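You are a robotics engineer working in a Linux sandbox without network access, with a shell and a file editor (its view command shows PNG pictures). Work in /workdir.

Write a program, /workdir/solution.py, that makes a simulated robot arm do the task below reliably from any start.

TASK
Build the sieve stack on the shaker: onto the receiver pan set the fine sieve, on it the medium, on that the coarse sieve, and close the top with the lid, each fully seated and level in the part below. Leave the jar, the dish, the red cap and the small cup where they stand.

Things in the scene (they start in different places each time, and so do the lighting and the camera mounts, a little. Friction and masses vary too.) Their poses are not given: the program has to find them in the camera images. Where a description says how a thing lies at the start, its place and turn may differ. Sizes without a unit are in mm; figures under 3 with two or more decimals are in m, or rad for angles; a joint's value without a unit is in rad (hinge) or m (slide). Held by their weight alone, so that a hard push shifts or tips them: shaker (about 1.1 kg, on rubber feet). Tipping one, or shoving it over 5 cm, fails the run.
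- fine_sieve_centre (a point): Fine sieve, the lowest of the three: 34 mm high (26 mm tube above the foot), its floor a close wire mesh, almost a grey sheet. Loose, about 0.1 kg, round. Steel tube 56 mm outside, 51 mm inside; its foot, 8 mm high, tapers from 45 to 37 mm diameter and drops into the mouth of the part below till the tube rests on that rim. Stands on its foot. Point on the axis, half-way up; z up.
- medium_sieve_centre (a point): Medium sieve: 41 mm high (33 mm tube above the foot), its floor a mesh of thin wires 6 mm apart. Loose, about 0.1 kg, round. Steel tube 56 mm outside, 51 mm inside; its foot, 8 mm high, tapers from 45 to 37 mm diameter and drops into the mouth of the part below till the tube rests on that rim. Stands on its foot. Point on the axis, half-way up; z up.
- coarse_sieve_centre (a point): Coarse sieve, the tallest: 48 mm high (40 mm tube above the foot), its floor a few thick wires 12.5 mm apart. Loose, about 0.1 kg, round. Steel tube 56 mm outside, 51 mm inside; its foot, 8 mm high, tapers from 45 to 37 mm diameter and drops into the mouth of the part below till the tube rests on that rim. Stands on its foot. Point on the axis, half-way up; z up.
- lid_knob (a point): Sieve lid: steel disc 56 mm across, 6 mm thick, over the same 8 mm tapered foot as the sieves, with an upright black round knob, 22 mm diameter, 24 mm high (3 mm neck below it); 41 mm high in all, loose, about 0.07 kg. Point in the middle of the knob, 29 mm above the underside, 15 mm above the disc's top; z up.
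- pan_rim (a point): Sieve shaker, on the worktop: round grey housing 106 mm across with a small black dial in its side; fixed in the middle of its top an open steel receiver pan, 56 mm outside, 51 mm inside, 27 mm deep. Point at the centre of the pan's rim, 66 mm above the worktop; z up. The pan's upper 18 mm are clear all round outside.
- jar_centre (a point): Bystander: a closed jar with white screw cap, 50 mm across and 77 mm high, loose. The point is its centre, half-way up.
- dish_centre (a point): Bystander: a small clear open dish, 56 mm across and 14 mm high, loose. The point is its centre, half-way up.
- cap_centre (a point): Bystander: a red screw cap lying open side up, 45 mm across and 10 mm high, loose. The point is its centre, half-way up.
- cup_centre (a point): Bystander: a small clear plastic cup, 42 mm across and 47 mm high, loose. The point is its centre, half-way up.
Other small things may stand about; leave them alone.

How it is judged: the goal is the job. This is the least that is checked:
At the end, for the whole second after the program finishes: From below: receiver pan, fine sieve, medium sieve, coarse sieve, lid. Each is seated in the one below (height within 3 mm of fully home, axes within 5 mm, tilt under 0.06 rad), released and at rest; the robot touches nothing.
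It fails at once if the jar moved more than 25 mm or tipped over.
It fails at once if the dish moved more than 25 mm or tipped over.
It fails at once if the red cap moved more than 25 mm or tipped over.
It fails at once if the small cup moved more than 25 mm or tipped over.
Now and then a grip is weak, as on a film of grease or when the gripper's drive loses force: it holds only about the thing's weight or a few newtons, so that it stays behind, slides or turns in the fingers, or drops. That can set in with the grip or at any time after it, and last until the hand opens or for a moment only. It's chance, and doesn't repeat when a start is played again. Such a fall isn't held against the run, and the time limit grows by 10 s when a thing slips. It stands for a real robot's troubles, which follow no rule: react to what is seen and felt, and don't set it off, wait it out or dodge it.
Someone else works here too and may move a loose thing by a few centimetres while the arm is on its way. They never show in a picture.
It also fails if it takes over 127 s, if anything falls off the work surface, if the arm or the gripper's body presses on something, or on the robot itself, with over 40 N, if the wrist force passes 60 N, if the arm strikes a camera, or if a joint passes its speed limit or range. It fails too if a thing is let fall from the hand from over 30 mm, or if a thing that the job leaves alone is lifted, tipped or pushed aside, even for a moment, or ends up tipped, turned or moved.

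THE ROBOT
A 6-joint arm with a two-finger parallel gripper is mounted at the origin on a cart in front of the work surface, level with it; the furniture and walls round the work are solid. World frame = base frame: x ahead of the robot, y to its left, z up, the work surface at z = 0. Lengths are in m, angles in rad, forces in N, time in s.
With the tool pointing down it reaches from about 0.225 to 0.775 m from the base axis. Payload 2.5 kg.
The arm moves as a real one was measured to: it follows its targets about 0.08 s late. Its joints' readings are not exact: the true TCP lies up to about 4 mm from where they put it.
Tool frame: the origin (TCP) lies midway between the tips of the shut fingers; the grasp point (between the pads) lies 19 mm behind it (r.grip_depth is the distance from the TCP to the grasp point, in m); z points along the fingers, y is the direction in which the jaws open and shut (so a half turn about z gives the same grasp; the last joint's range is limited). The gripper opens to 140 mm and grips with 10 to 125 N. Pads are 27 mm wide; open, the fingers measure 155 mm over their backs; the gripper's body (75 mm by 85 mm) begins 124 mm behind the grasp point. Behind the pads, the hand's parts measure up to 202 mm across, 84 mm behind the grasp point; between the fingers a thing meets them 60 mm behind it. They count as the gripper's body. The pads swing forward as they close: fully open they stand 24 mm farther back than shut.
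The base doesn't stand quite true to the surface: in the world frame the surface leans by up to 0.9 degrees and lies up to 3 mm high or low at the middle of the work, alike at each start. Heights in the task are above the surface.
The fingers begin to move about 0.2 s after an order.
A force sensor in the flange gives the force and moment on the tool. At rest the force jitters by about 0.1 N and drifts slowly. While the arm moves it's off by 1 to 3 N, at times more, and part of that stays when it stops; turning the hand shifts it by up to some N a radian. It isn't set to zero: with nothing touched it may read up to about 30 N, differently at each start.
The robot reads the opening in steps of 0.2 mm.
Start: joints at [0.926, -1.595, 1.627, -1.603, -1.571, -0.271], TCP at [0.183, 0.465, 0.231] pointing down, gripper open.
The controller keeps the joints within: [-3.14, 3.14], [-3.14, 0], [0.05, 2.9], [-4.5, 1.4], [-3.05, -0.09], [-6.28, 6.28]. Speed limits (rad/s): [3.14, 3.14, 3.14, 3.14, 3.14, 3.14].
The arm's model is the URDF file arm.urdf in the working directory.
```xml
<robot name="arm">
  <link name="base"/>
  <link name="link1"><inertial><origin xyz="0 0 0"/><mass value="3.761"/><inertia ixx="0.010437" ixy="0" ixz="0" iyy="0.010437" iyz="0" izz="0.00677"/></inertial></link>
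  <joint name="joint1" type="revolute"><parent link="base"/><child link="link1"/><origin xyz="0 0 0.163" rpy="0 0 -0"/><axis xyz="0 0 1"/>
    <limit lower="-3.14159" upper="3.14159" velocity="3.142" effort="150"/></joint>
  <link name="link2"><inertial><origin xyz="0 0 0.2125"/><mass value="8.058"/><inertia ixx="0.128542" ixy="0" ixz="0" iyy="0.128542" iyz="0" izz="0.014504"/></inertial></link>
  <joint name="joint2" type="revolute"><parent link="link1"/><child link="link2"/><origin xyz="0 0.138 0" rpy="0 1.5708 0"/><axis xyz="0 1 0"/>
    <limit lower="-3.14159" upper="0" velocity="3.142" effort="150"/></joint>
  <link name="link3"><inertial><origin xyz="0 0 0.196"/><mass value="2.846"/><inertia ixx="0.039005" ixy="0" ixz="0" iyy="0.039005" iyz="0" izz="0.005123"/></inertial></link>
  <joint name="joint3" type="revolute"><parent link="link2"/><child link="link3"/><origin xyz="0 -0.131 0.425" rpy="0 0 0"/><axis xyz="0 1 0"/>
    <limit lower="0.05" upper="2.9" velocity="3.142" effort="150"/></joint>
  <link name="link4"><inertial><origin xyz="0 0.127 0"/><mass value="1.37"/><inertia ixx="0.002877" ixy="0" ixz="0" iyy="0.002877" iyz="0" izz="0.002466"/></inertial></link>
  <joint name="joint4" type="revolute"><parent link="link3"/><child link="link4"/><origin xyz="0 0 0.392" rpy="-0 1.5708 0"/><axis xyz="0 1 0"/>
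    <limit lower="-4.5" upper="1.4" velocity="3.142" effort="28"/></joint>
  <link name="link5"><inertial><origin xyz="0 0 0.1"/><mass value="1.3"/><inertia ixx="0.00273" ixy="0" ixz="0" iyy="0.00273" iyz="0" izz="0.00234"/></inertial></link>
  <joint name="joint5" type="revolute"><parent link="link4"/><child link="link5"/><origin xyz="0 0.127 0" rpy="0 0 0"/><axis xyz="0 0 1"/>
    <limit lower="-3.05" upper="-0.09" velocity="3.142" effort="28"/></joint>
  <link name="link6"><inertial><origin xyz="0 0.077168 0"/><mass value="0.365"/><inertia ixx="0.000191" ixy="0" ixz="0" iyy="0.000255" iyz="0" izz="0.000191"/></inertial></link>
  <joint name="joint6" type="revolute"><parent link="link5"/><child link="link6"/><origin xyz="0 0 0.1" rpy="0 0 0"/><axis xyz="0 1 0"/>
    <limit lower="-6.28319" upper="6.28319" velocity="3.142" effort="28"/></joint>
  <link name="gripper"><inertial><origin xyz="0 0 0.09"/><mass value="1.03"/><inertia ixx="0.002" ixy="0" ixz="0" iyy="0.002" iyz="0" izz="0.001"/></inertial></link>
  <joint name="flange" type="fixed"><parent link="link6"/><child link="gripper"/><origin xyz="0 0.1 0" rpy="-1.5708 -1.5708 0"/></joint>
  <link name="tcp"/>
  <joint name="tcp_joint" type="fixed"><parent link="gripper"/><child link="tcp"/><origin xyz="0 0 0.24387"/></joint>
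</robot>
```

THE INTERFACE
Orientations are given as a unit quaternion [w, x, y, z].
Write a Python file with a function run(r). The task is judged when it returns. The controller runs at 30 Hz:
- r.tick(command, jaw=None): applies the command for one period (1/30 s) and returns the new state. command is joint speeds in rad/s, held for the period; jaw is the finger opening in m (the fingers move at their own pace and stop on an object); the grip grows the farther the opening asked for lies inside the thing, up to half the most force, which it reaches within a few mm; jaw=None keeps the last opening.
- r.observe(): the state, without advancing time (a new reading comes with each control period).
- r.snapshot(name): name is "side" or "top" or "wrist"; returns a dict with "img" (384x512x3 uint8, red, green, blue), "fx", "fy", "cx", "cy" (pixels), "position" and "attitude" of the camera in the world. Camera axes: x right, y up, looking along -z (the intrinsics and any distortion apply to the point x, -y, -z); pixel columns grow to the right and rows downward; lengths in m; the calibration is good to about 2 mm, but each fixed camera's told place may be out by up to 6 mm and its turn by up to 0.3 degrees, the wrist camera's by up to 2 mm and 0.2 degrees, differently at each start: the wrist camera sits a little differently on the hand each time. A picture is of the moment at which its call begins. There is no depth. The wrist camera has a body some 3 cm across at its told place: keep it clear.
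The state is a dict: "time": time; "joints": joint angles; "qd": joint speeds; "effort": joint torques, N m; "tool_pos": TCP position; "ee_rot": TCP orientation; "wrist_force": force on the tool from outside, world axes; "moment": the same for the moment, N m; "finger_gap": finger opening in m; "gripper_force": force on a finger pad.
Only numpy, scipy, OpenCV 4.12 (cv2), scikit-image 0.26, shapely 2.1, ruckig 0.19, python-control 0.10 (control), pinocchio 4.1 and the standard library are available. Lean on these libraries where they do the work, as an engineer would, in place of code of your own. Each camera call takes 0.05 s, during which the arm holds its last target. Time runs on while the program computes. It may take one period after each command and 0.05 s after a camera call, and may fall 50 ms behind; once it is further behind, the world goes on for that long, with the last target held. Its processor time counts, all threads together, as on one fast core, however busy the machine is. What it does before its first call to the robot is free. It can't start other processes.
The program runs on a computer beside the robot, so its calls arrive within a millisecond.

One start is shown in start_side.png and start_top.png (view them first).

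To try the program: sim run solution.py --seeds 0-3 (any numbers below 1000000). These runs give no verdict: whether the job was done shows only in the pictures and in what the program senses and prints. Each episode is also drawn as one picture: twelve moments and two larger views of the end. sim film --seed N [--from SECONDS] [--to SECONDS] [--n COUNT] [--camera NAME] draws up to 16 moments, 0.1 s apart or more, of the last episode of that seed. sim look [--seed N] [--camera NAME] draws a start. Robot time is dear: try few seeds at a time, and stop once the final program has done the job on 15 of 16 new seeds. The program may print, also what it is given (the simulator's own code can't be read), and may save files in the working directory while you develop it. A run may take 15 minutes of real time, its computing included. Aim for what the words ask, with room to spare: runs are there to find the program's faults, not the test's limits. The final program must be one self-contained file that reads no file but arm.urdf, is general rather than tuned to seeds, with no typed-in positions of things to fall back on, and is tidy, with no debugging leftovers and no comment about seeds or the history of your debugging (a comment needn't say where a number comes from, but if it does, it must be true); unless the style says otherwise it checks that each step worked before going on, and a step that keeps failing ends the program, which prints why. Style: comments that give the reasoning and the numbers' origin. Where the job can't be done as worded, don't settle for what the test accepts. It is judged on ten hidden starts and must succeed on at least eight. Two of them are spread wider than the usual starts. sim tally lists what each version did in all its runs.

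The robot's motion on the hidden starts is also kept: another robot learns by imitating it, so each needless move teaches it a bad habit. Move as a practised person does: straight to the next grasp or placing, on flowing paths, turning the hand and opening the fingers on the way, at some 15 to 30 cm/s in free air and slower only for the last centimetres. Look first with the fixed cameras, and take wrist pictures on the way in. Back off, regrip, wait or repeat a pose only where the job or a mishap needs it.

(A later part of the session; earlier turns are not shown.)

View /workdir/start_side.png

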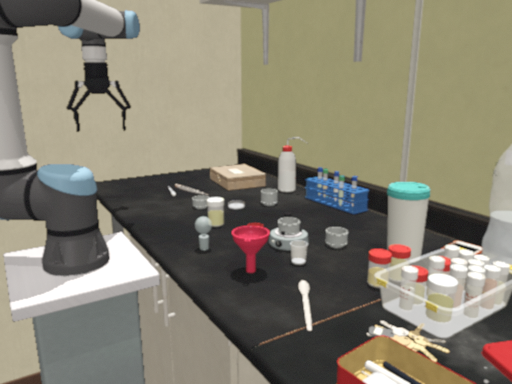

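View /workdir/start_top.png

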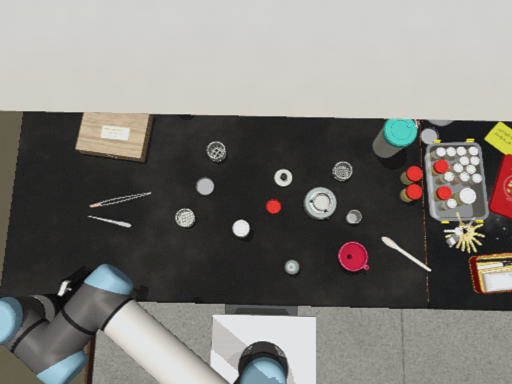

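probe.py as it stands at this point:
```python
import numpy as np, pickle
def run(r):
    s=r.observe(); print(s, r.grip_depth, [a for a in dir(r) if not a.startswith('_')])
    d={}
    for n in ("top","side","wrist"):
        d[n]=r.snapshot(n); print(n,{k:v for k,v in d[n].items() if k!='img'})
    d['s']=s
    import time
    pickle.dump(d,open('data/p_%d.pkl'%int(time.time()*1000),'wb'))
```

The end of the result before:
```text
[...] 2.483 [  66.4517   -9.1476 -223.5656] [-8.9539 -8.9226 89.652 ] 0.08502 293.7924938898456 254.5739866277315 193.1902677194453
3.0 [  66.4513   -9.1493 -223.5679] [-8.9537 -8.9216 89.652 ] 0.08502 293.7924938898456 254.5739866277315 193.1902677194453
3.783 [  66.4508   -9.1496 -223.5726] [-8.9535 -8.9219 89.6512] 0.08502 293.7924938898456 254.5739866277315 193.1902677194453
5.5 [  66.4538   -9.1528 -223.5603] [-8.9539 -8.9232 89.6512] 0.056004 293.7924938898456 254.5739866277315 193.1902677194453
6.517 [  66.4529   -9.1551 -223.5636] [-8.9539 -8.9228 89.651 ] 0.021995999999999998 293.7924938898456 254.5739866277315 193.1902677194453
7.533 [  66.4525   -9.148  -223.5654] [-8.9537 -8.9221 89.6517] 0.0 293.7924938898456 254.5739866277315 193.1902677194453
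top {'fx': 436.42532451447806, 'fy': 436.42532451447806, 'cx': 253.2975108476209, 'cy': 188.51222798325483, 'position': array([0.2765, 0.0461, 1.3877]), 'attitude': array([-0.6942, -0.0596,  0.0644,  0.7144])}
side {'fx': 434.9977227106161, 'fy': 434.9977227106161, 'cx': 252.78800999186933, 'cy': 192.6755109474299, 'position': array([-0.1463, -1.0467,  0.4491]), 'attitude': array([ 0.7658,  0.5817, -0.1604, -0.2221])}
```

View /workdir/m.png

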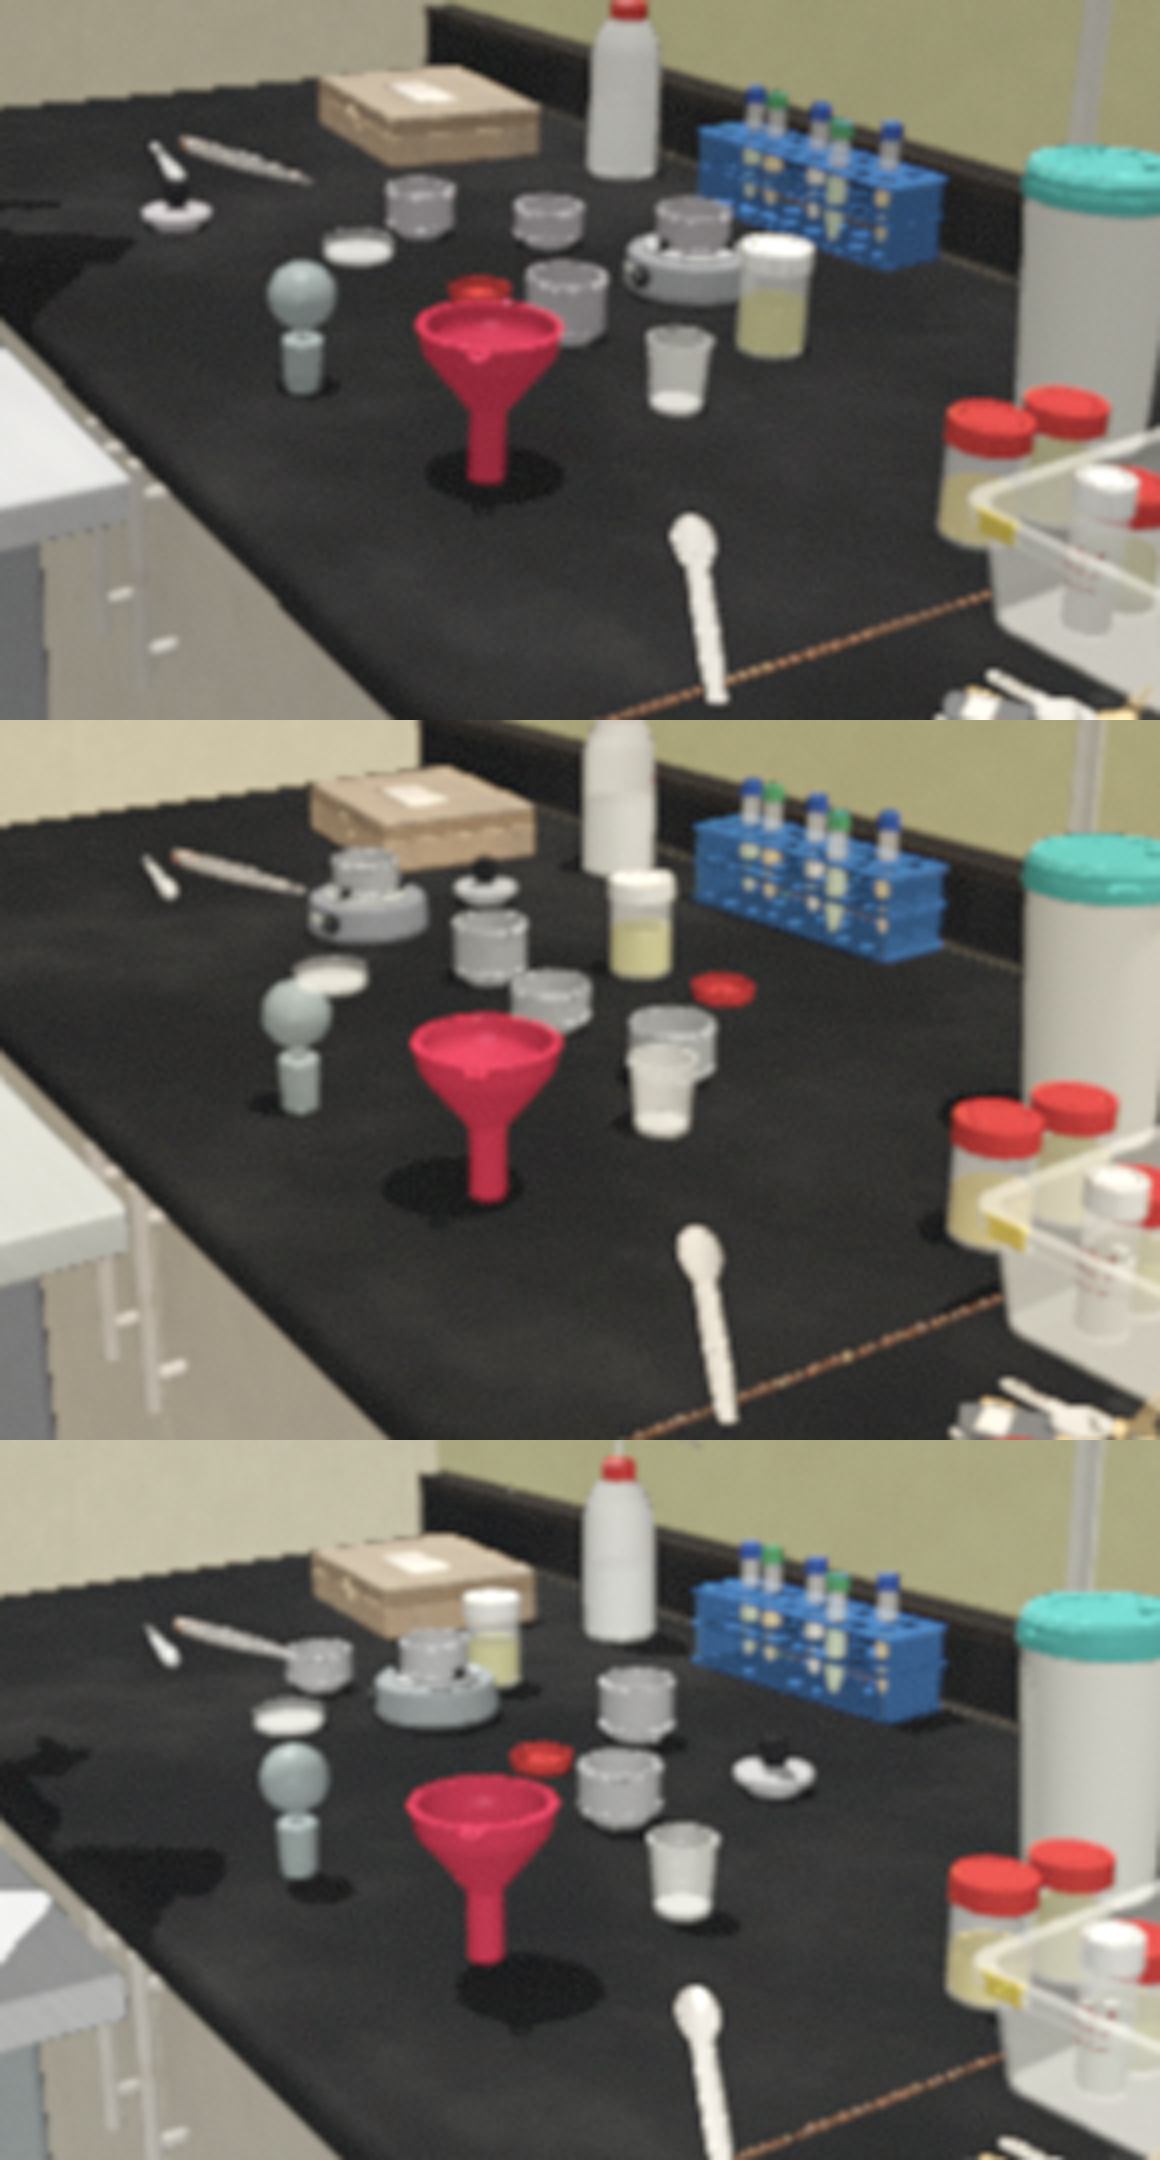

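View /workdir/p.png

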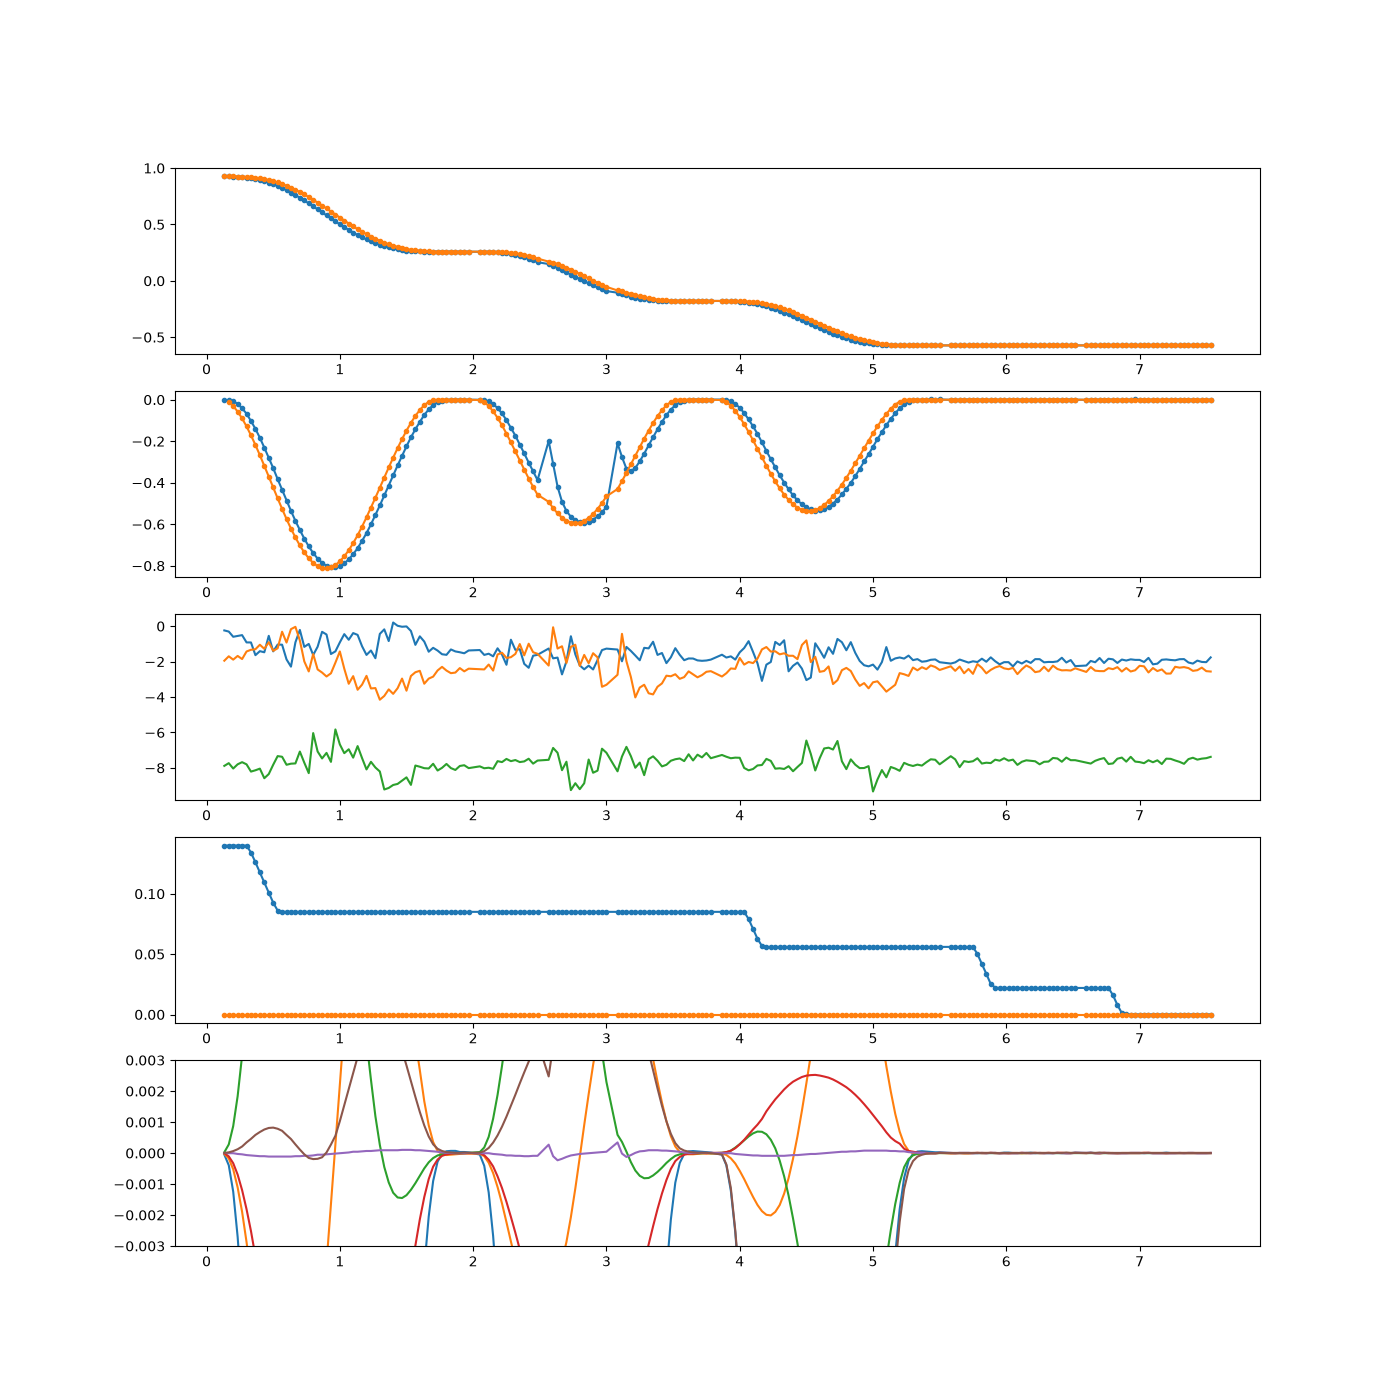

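```bash
cd /workdir; cat > probe.py <<'E'
import pickle, hashlib
def run(r):
    d={n:r.snapshot(n) for n in ("top","side")}
    h=hashlib.md5(d['top']['position'].tobytes()).hexdigest()[:8]; print('ID',h)
    pickle.dump(d,open('data/tmp_%s.pkl'%h,'wb'))
E
cat > ren.py <<'E'
import sys,re,os
seed=None
for l in sys.stdin:
    m=re.match(r'seed (\d+):',l)
    if m: seed=m.group(1)
    m=re.search(r'ID (\w{8})',l)
    if m: os.rename(f'data/tmp_{m.group(1)}.pkl',f'data/{sys.argv[1]}_{seed}.pkl')
    elif 'drawn' not in l: print(l,end='')
E
rm data/p_*; sim run probe.py --seeds 0-23 | python ren.py p | tail -3
cat > a2.py <<'E'
import pickle,glob,cv2,numpy as np
from scipy.spatial.transform import Rotation as Ro
def Q(q): return Ro.from_quat(q,scalar_first=True).as_matrix()
def P(c): 
    R=(Q(c['attitude'])@np.diag([1,-1,-1])).T
    return np.array([[c['fx'],0,c['cx']],[0,c['fy'],c['cy']],[0,0,1]])@np.c_[R,-R@c['position']]
ims=[]
for s in range(24):
    d=pickle.load(open(f'data/p_{s}.pkl','rb'))
    G=np.array([[0,-.002,.8],[-.002,0,.5],[0,0,.03],[0,0,1]])
    im=cv2.warpPerspective(d['top']['img'],P(d['top'])@G,(500,300),flags=cv2.WARP_INVERSE_MAP|cv2.INTER_CUBIC)
    cv2.putText(im,str(s),(200,290),0,.7,(255,255,0));ims.append(im)
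cv2.imwrite('m.png',np.vstack([np.hstack(ims[i:i+4]) for i in range(0,24,4)])[...,::-1])
E
python a2.py
```

View /workdir/m.png

```text
  peaks (forces smoothed over 0.04 s; joint_speed as a share of its limit): {'wrist_N': 0.02, 'joint_speed': 0.0}
  printed:
24 run
```

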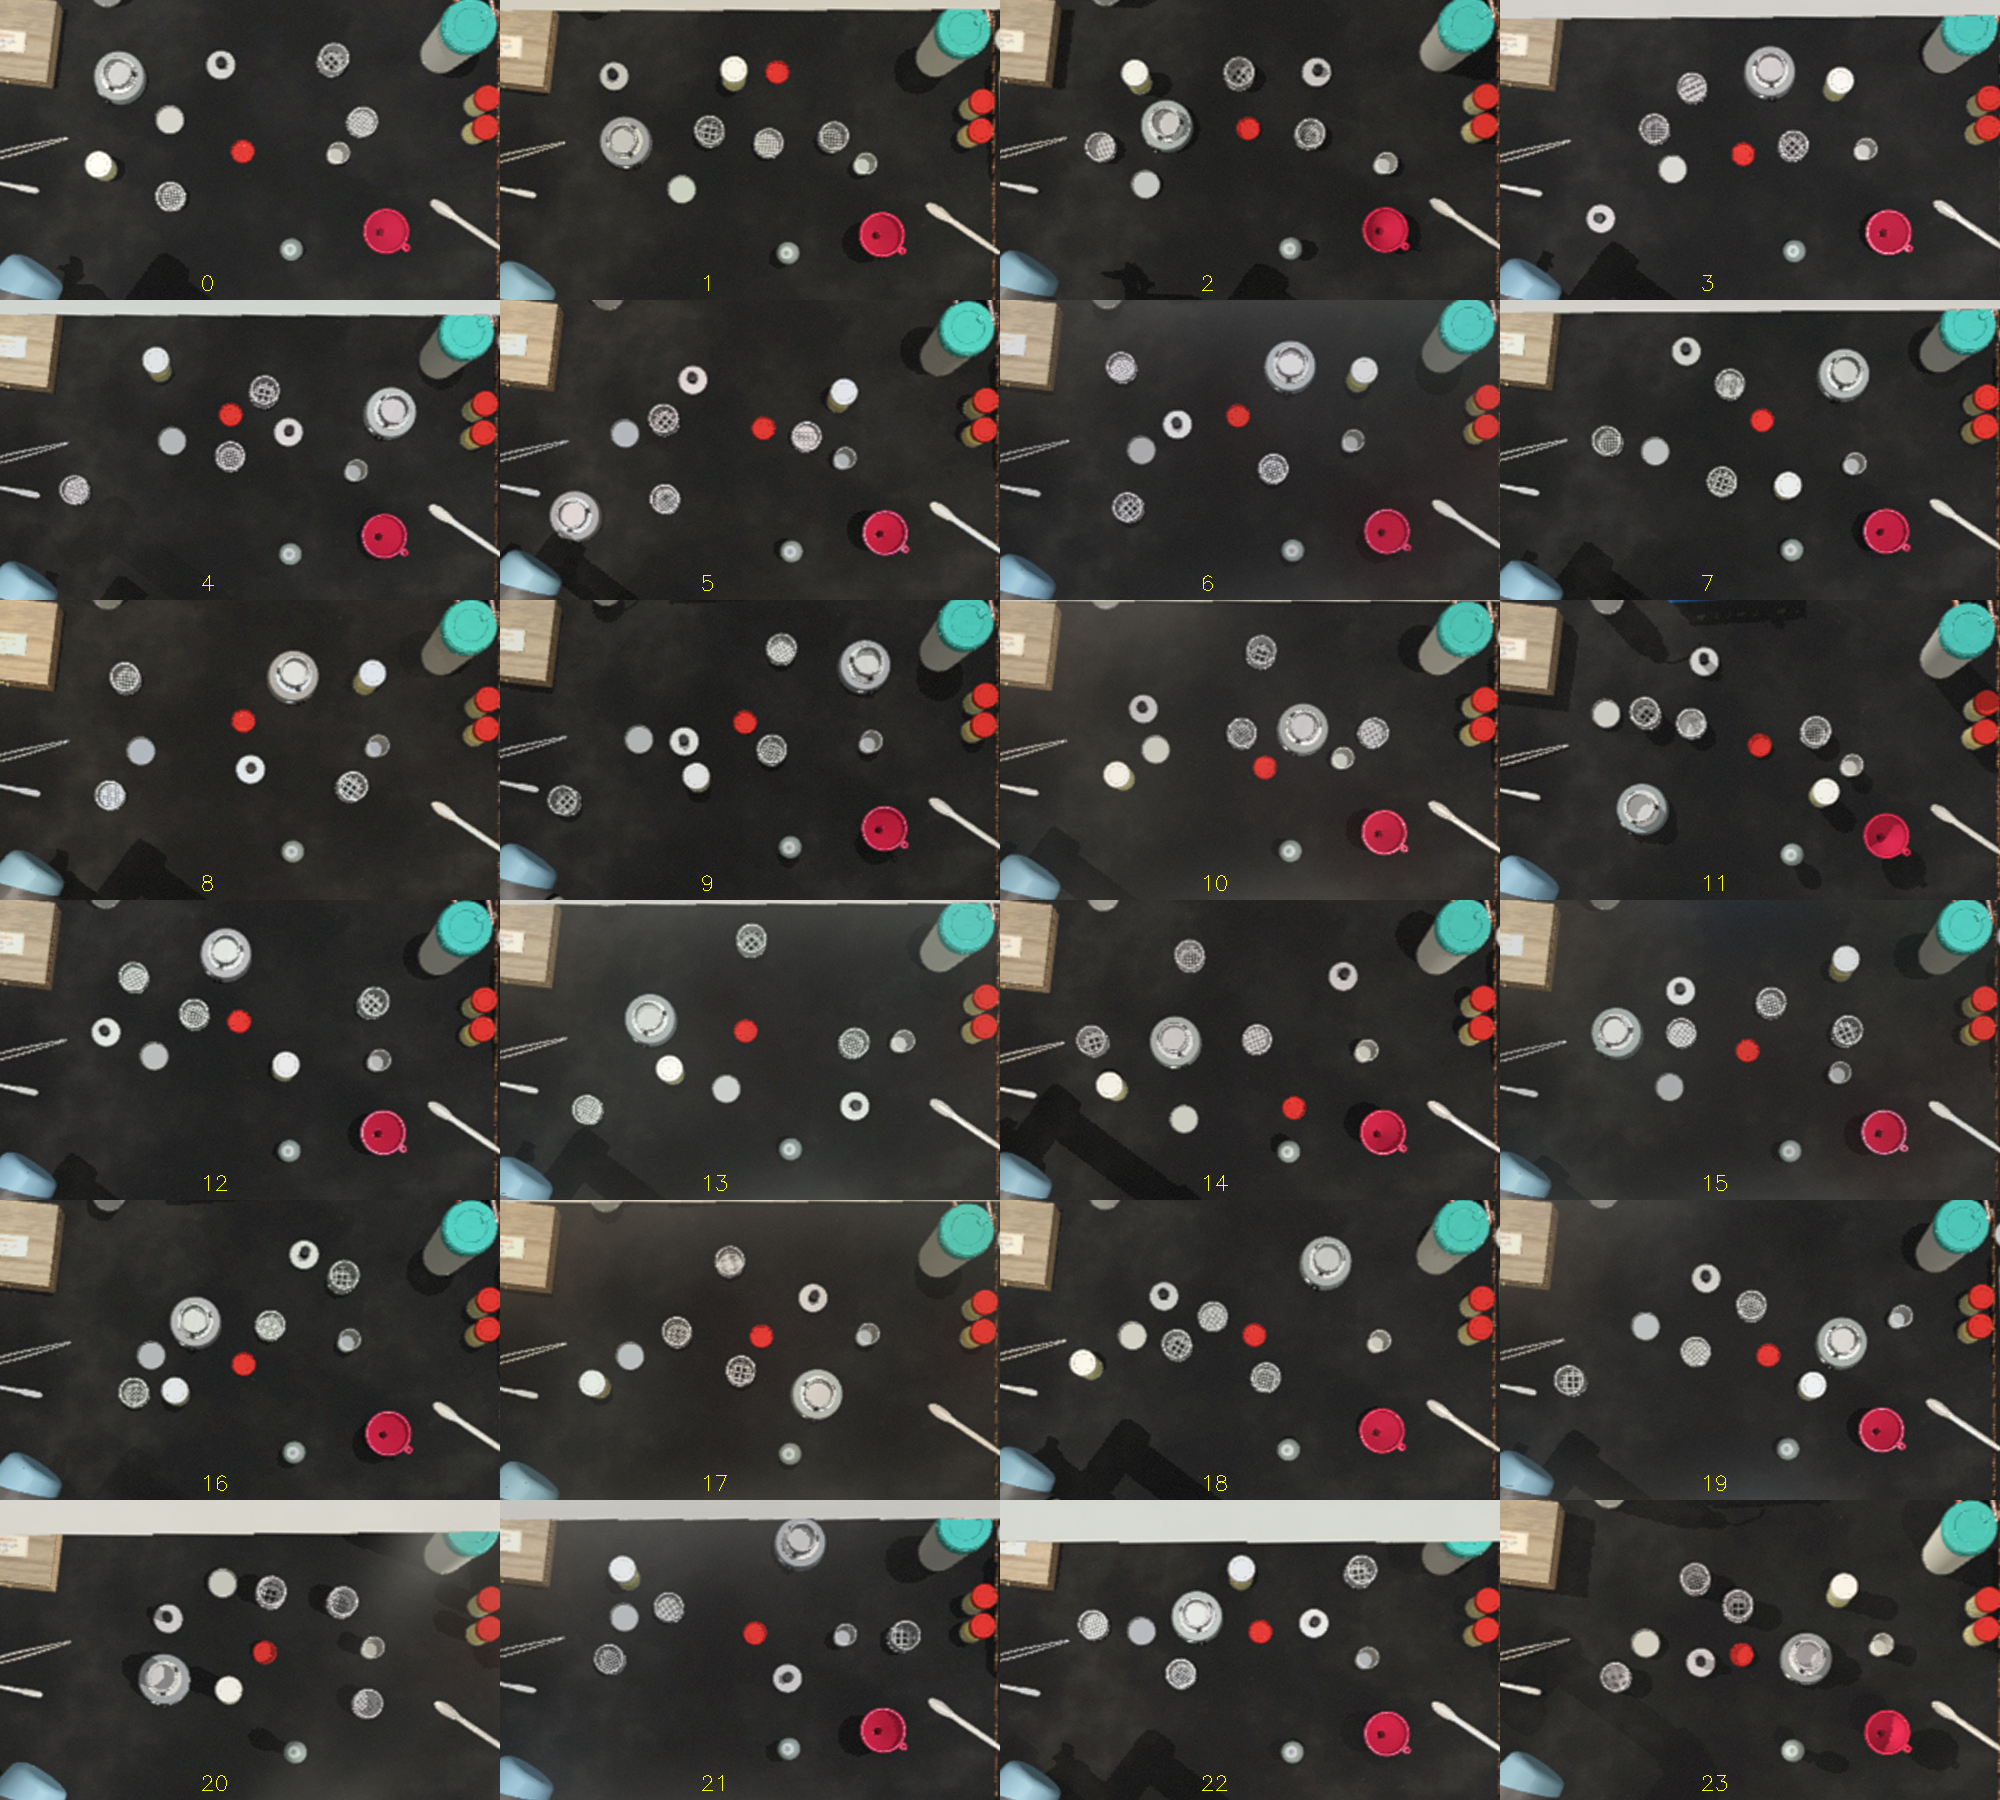

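```bash
cd /workdir; cat > a3.py <<'E'
import pickle,glob,cv2,numpy as np
from scipy import ndimage as ni
from skimage.feature import peak_local_max
from scipy.spatial.transform import Rotation as Ro
np.set_printoptions(precision=2,suppress=True,linewidth=160)
def Q(q): return Ro.from_quat(q,scalar_first=True).as_matrix()
def P(c): 
    R=(Q(c['attitude'])@np.diag([1,-1,-1])).T
    return np.array([[c['fx'],0,c['cx']],[0,c['fy'],c['cy']],[0,0,1]])@np.c_[R,-R@c['position']]
rows=[]
for s in range(24):
    d=pickle.load(open(f'data/p_{s}.pkl','rb'))
    G=np.array([[0,-.002,.8],[-.002,0,.5],[0,0,.03],[0,0,1]])
    im=cv2.warpPerspective(d['top']['img'],P(d['top'])@G,(500,300),flags=cv2.WARP_INVERSE_MAP|cv2.INTER_CUBIC)
    v=im.max(2); bg=cv2.morphologyEx(cv2.blur(v,(3,3)),cv2.MORPH_OPEN,np.ones((61,61)))
    m=ni.binary_fill_holes(v.astype(int)-bg>35).astype(np.float32)
    yy,xx=np.mgrid[-20:21,-20:21];rr=np.hypot(xx,yy)*2
    K=(rr<28)/(rr<28).sum()-((rr>32)&(rr<38))/((rr>32)&(rr<38)).sum()
    sc=cv2.filter2D(m,-1,K);row=[]
    for y,x in peak_local_max(sc,min_distance=15,threshold_abs=.6,exclude_border=20):
        p=im[y-20:y+21,x-20:x+21].astype(np.float32);g=p.mean(2);sat=((p.max(2)-p.min(2))/p.max(2))[rr<26].mean()
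        if sat>.3: continue
        tex=np.abs(g-cv2.GaussianBlur(g,(0,0),1.5))[rr<17];b=np.percentile(g[rr<28],90)
        t=cv2.resize(p.astype(np.uint8),None,fx=4,fy=4,interpolation=cv2.INTER_CUBIC)
        cv2.putText(t,'%.2f t%.1f k%.2f'%(sc[y,x],np.median(tex)/b*100,g[rr<8].mean()/b),(0,12),0,.45,(255,255,0))
        cv2.putText(t,'m%.2f sd%.2f'%(g[rr<17].mean()/b,g[rr<17].std()/b),(0,158),0,.45,(255,255,0))
        row.append((-np.median(tex)/b,len(row),t))
    row=[r[2] for r in sorted(row)][:6]; rows.append(np.hstack(row+[row[0]*0]*(6-len(row))))
cv2.imwrite('m.png',np.hstack([np.vstack(rows[:12]),np.vstack(rows[12:])])[...,::-1])
d=pickle.load(open(sorted(glob.glob('data/f_*'))[2],'rb'));e=pickle.load(open(sorted(glob.glob('data/f_*'))[1],'rb'))
cv2.imwrite('p.png',np.vstack([cv2.resize(x['img'][20:190,40:400],None,fx=4,fy=4,interpolation=cv2.INTER_NEAREST) for x in (d['w'][2][1],e['w'][2][1])])[...,::-1])
E
python a3.py
```

View /workdir/m.png

View /workdir/p.png

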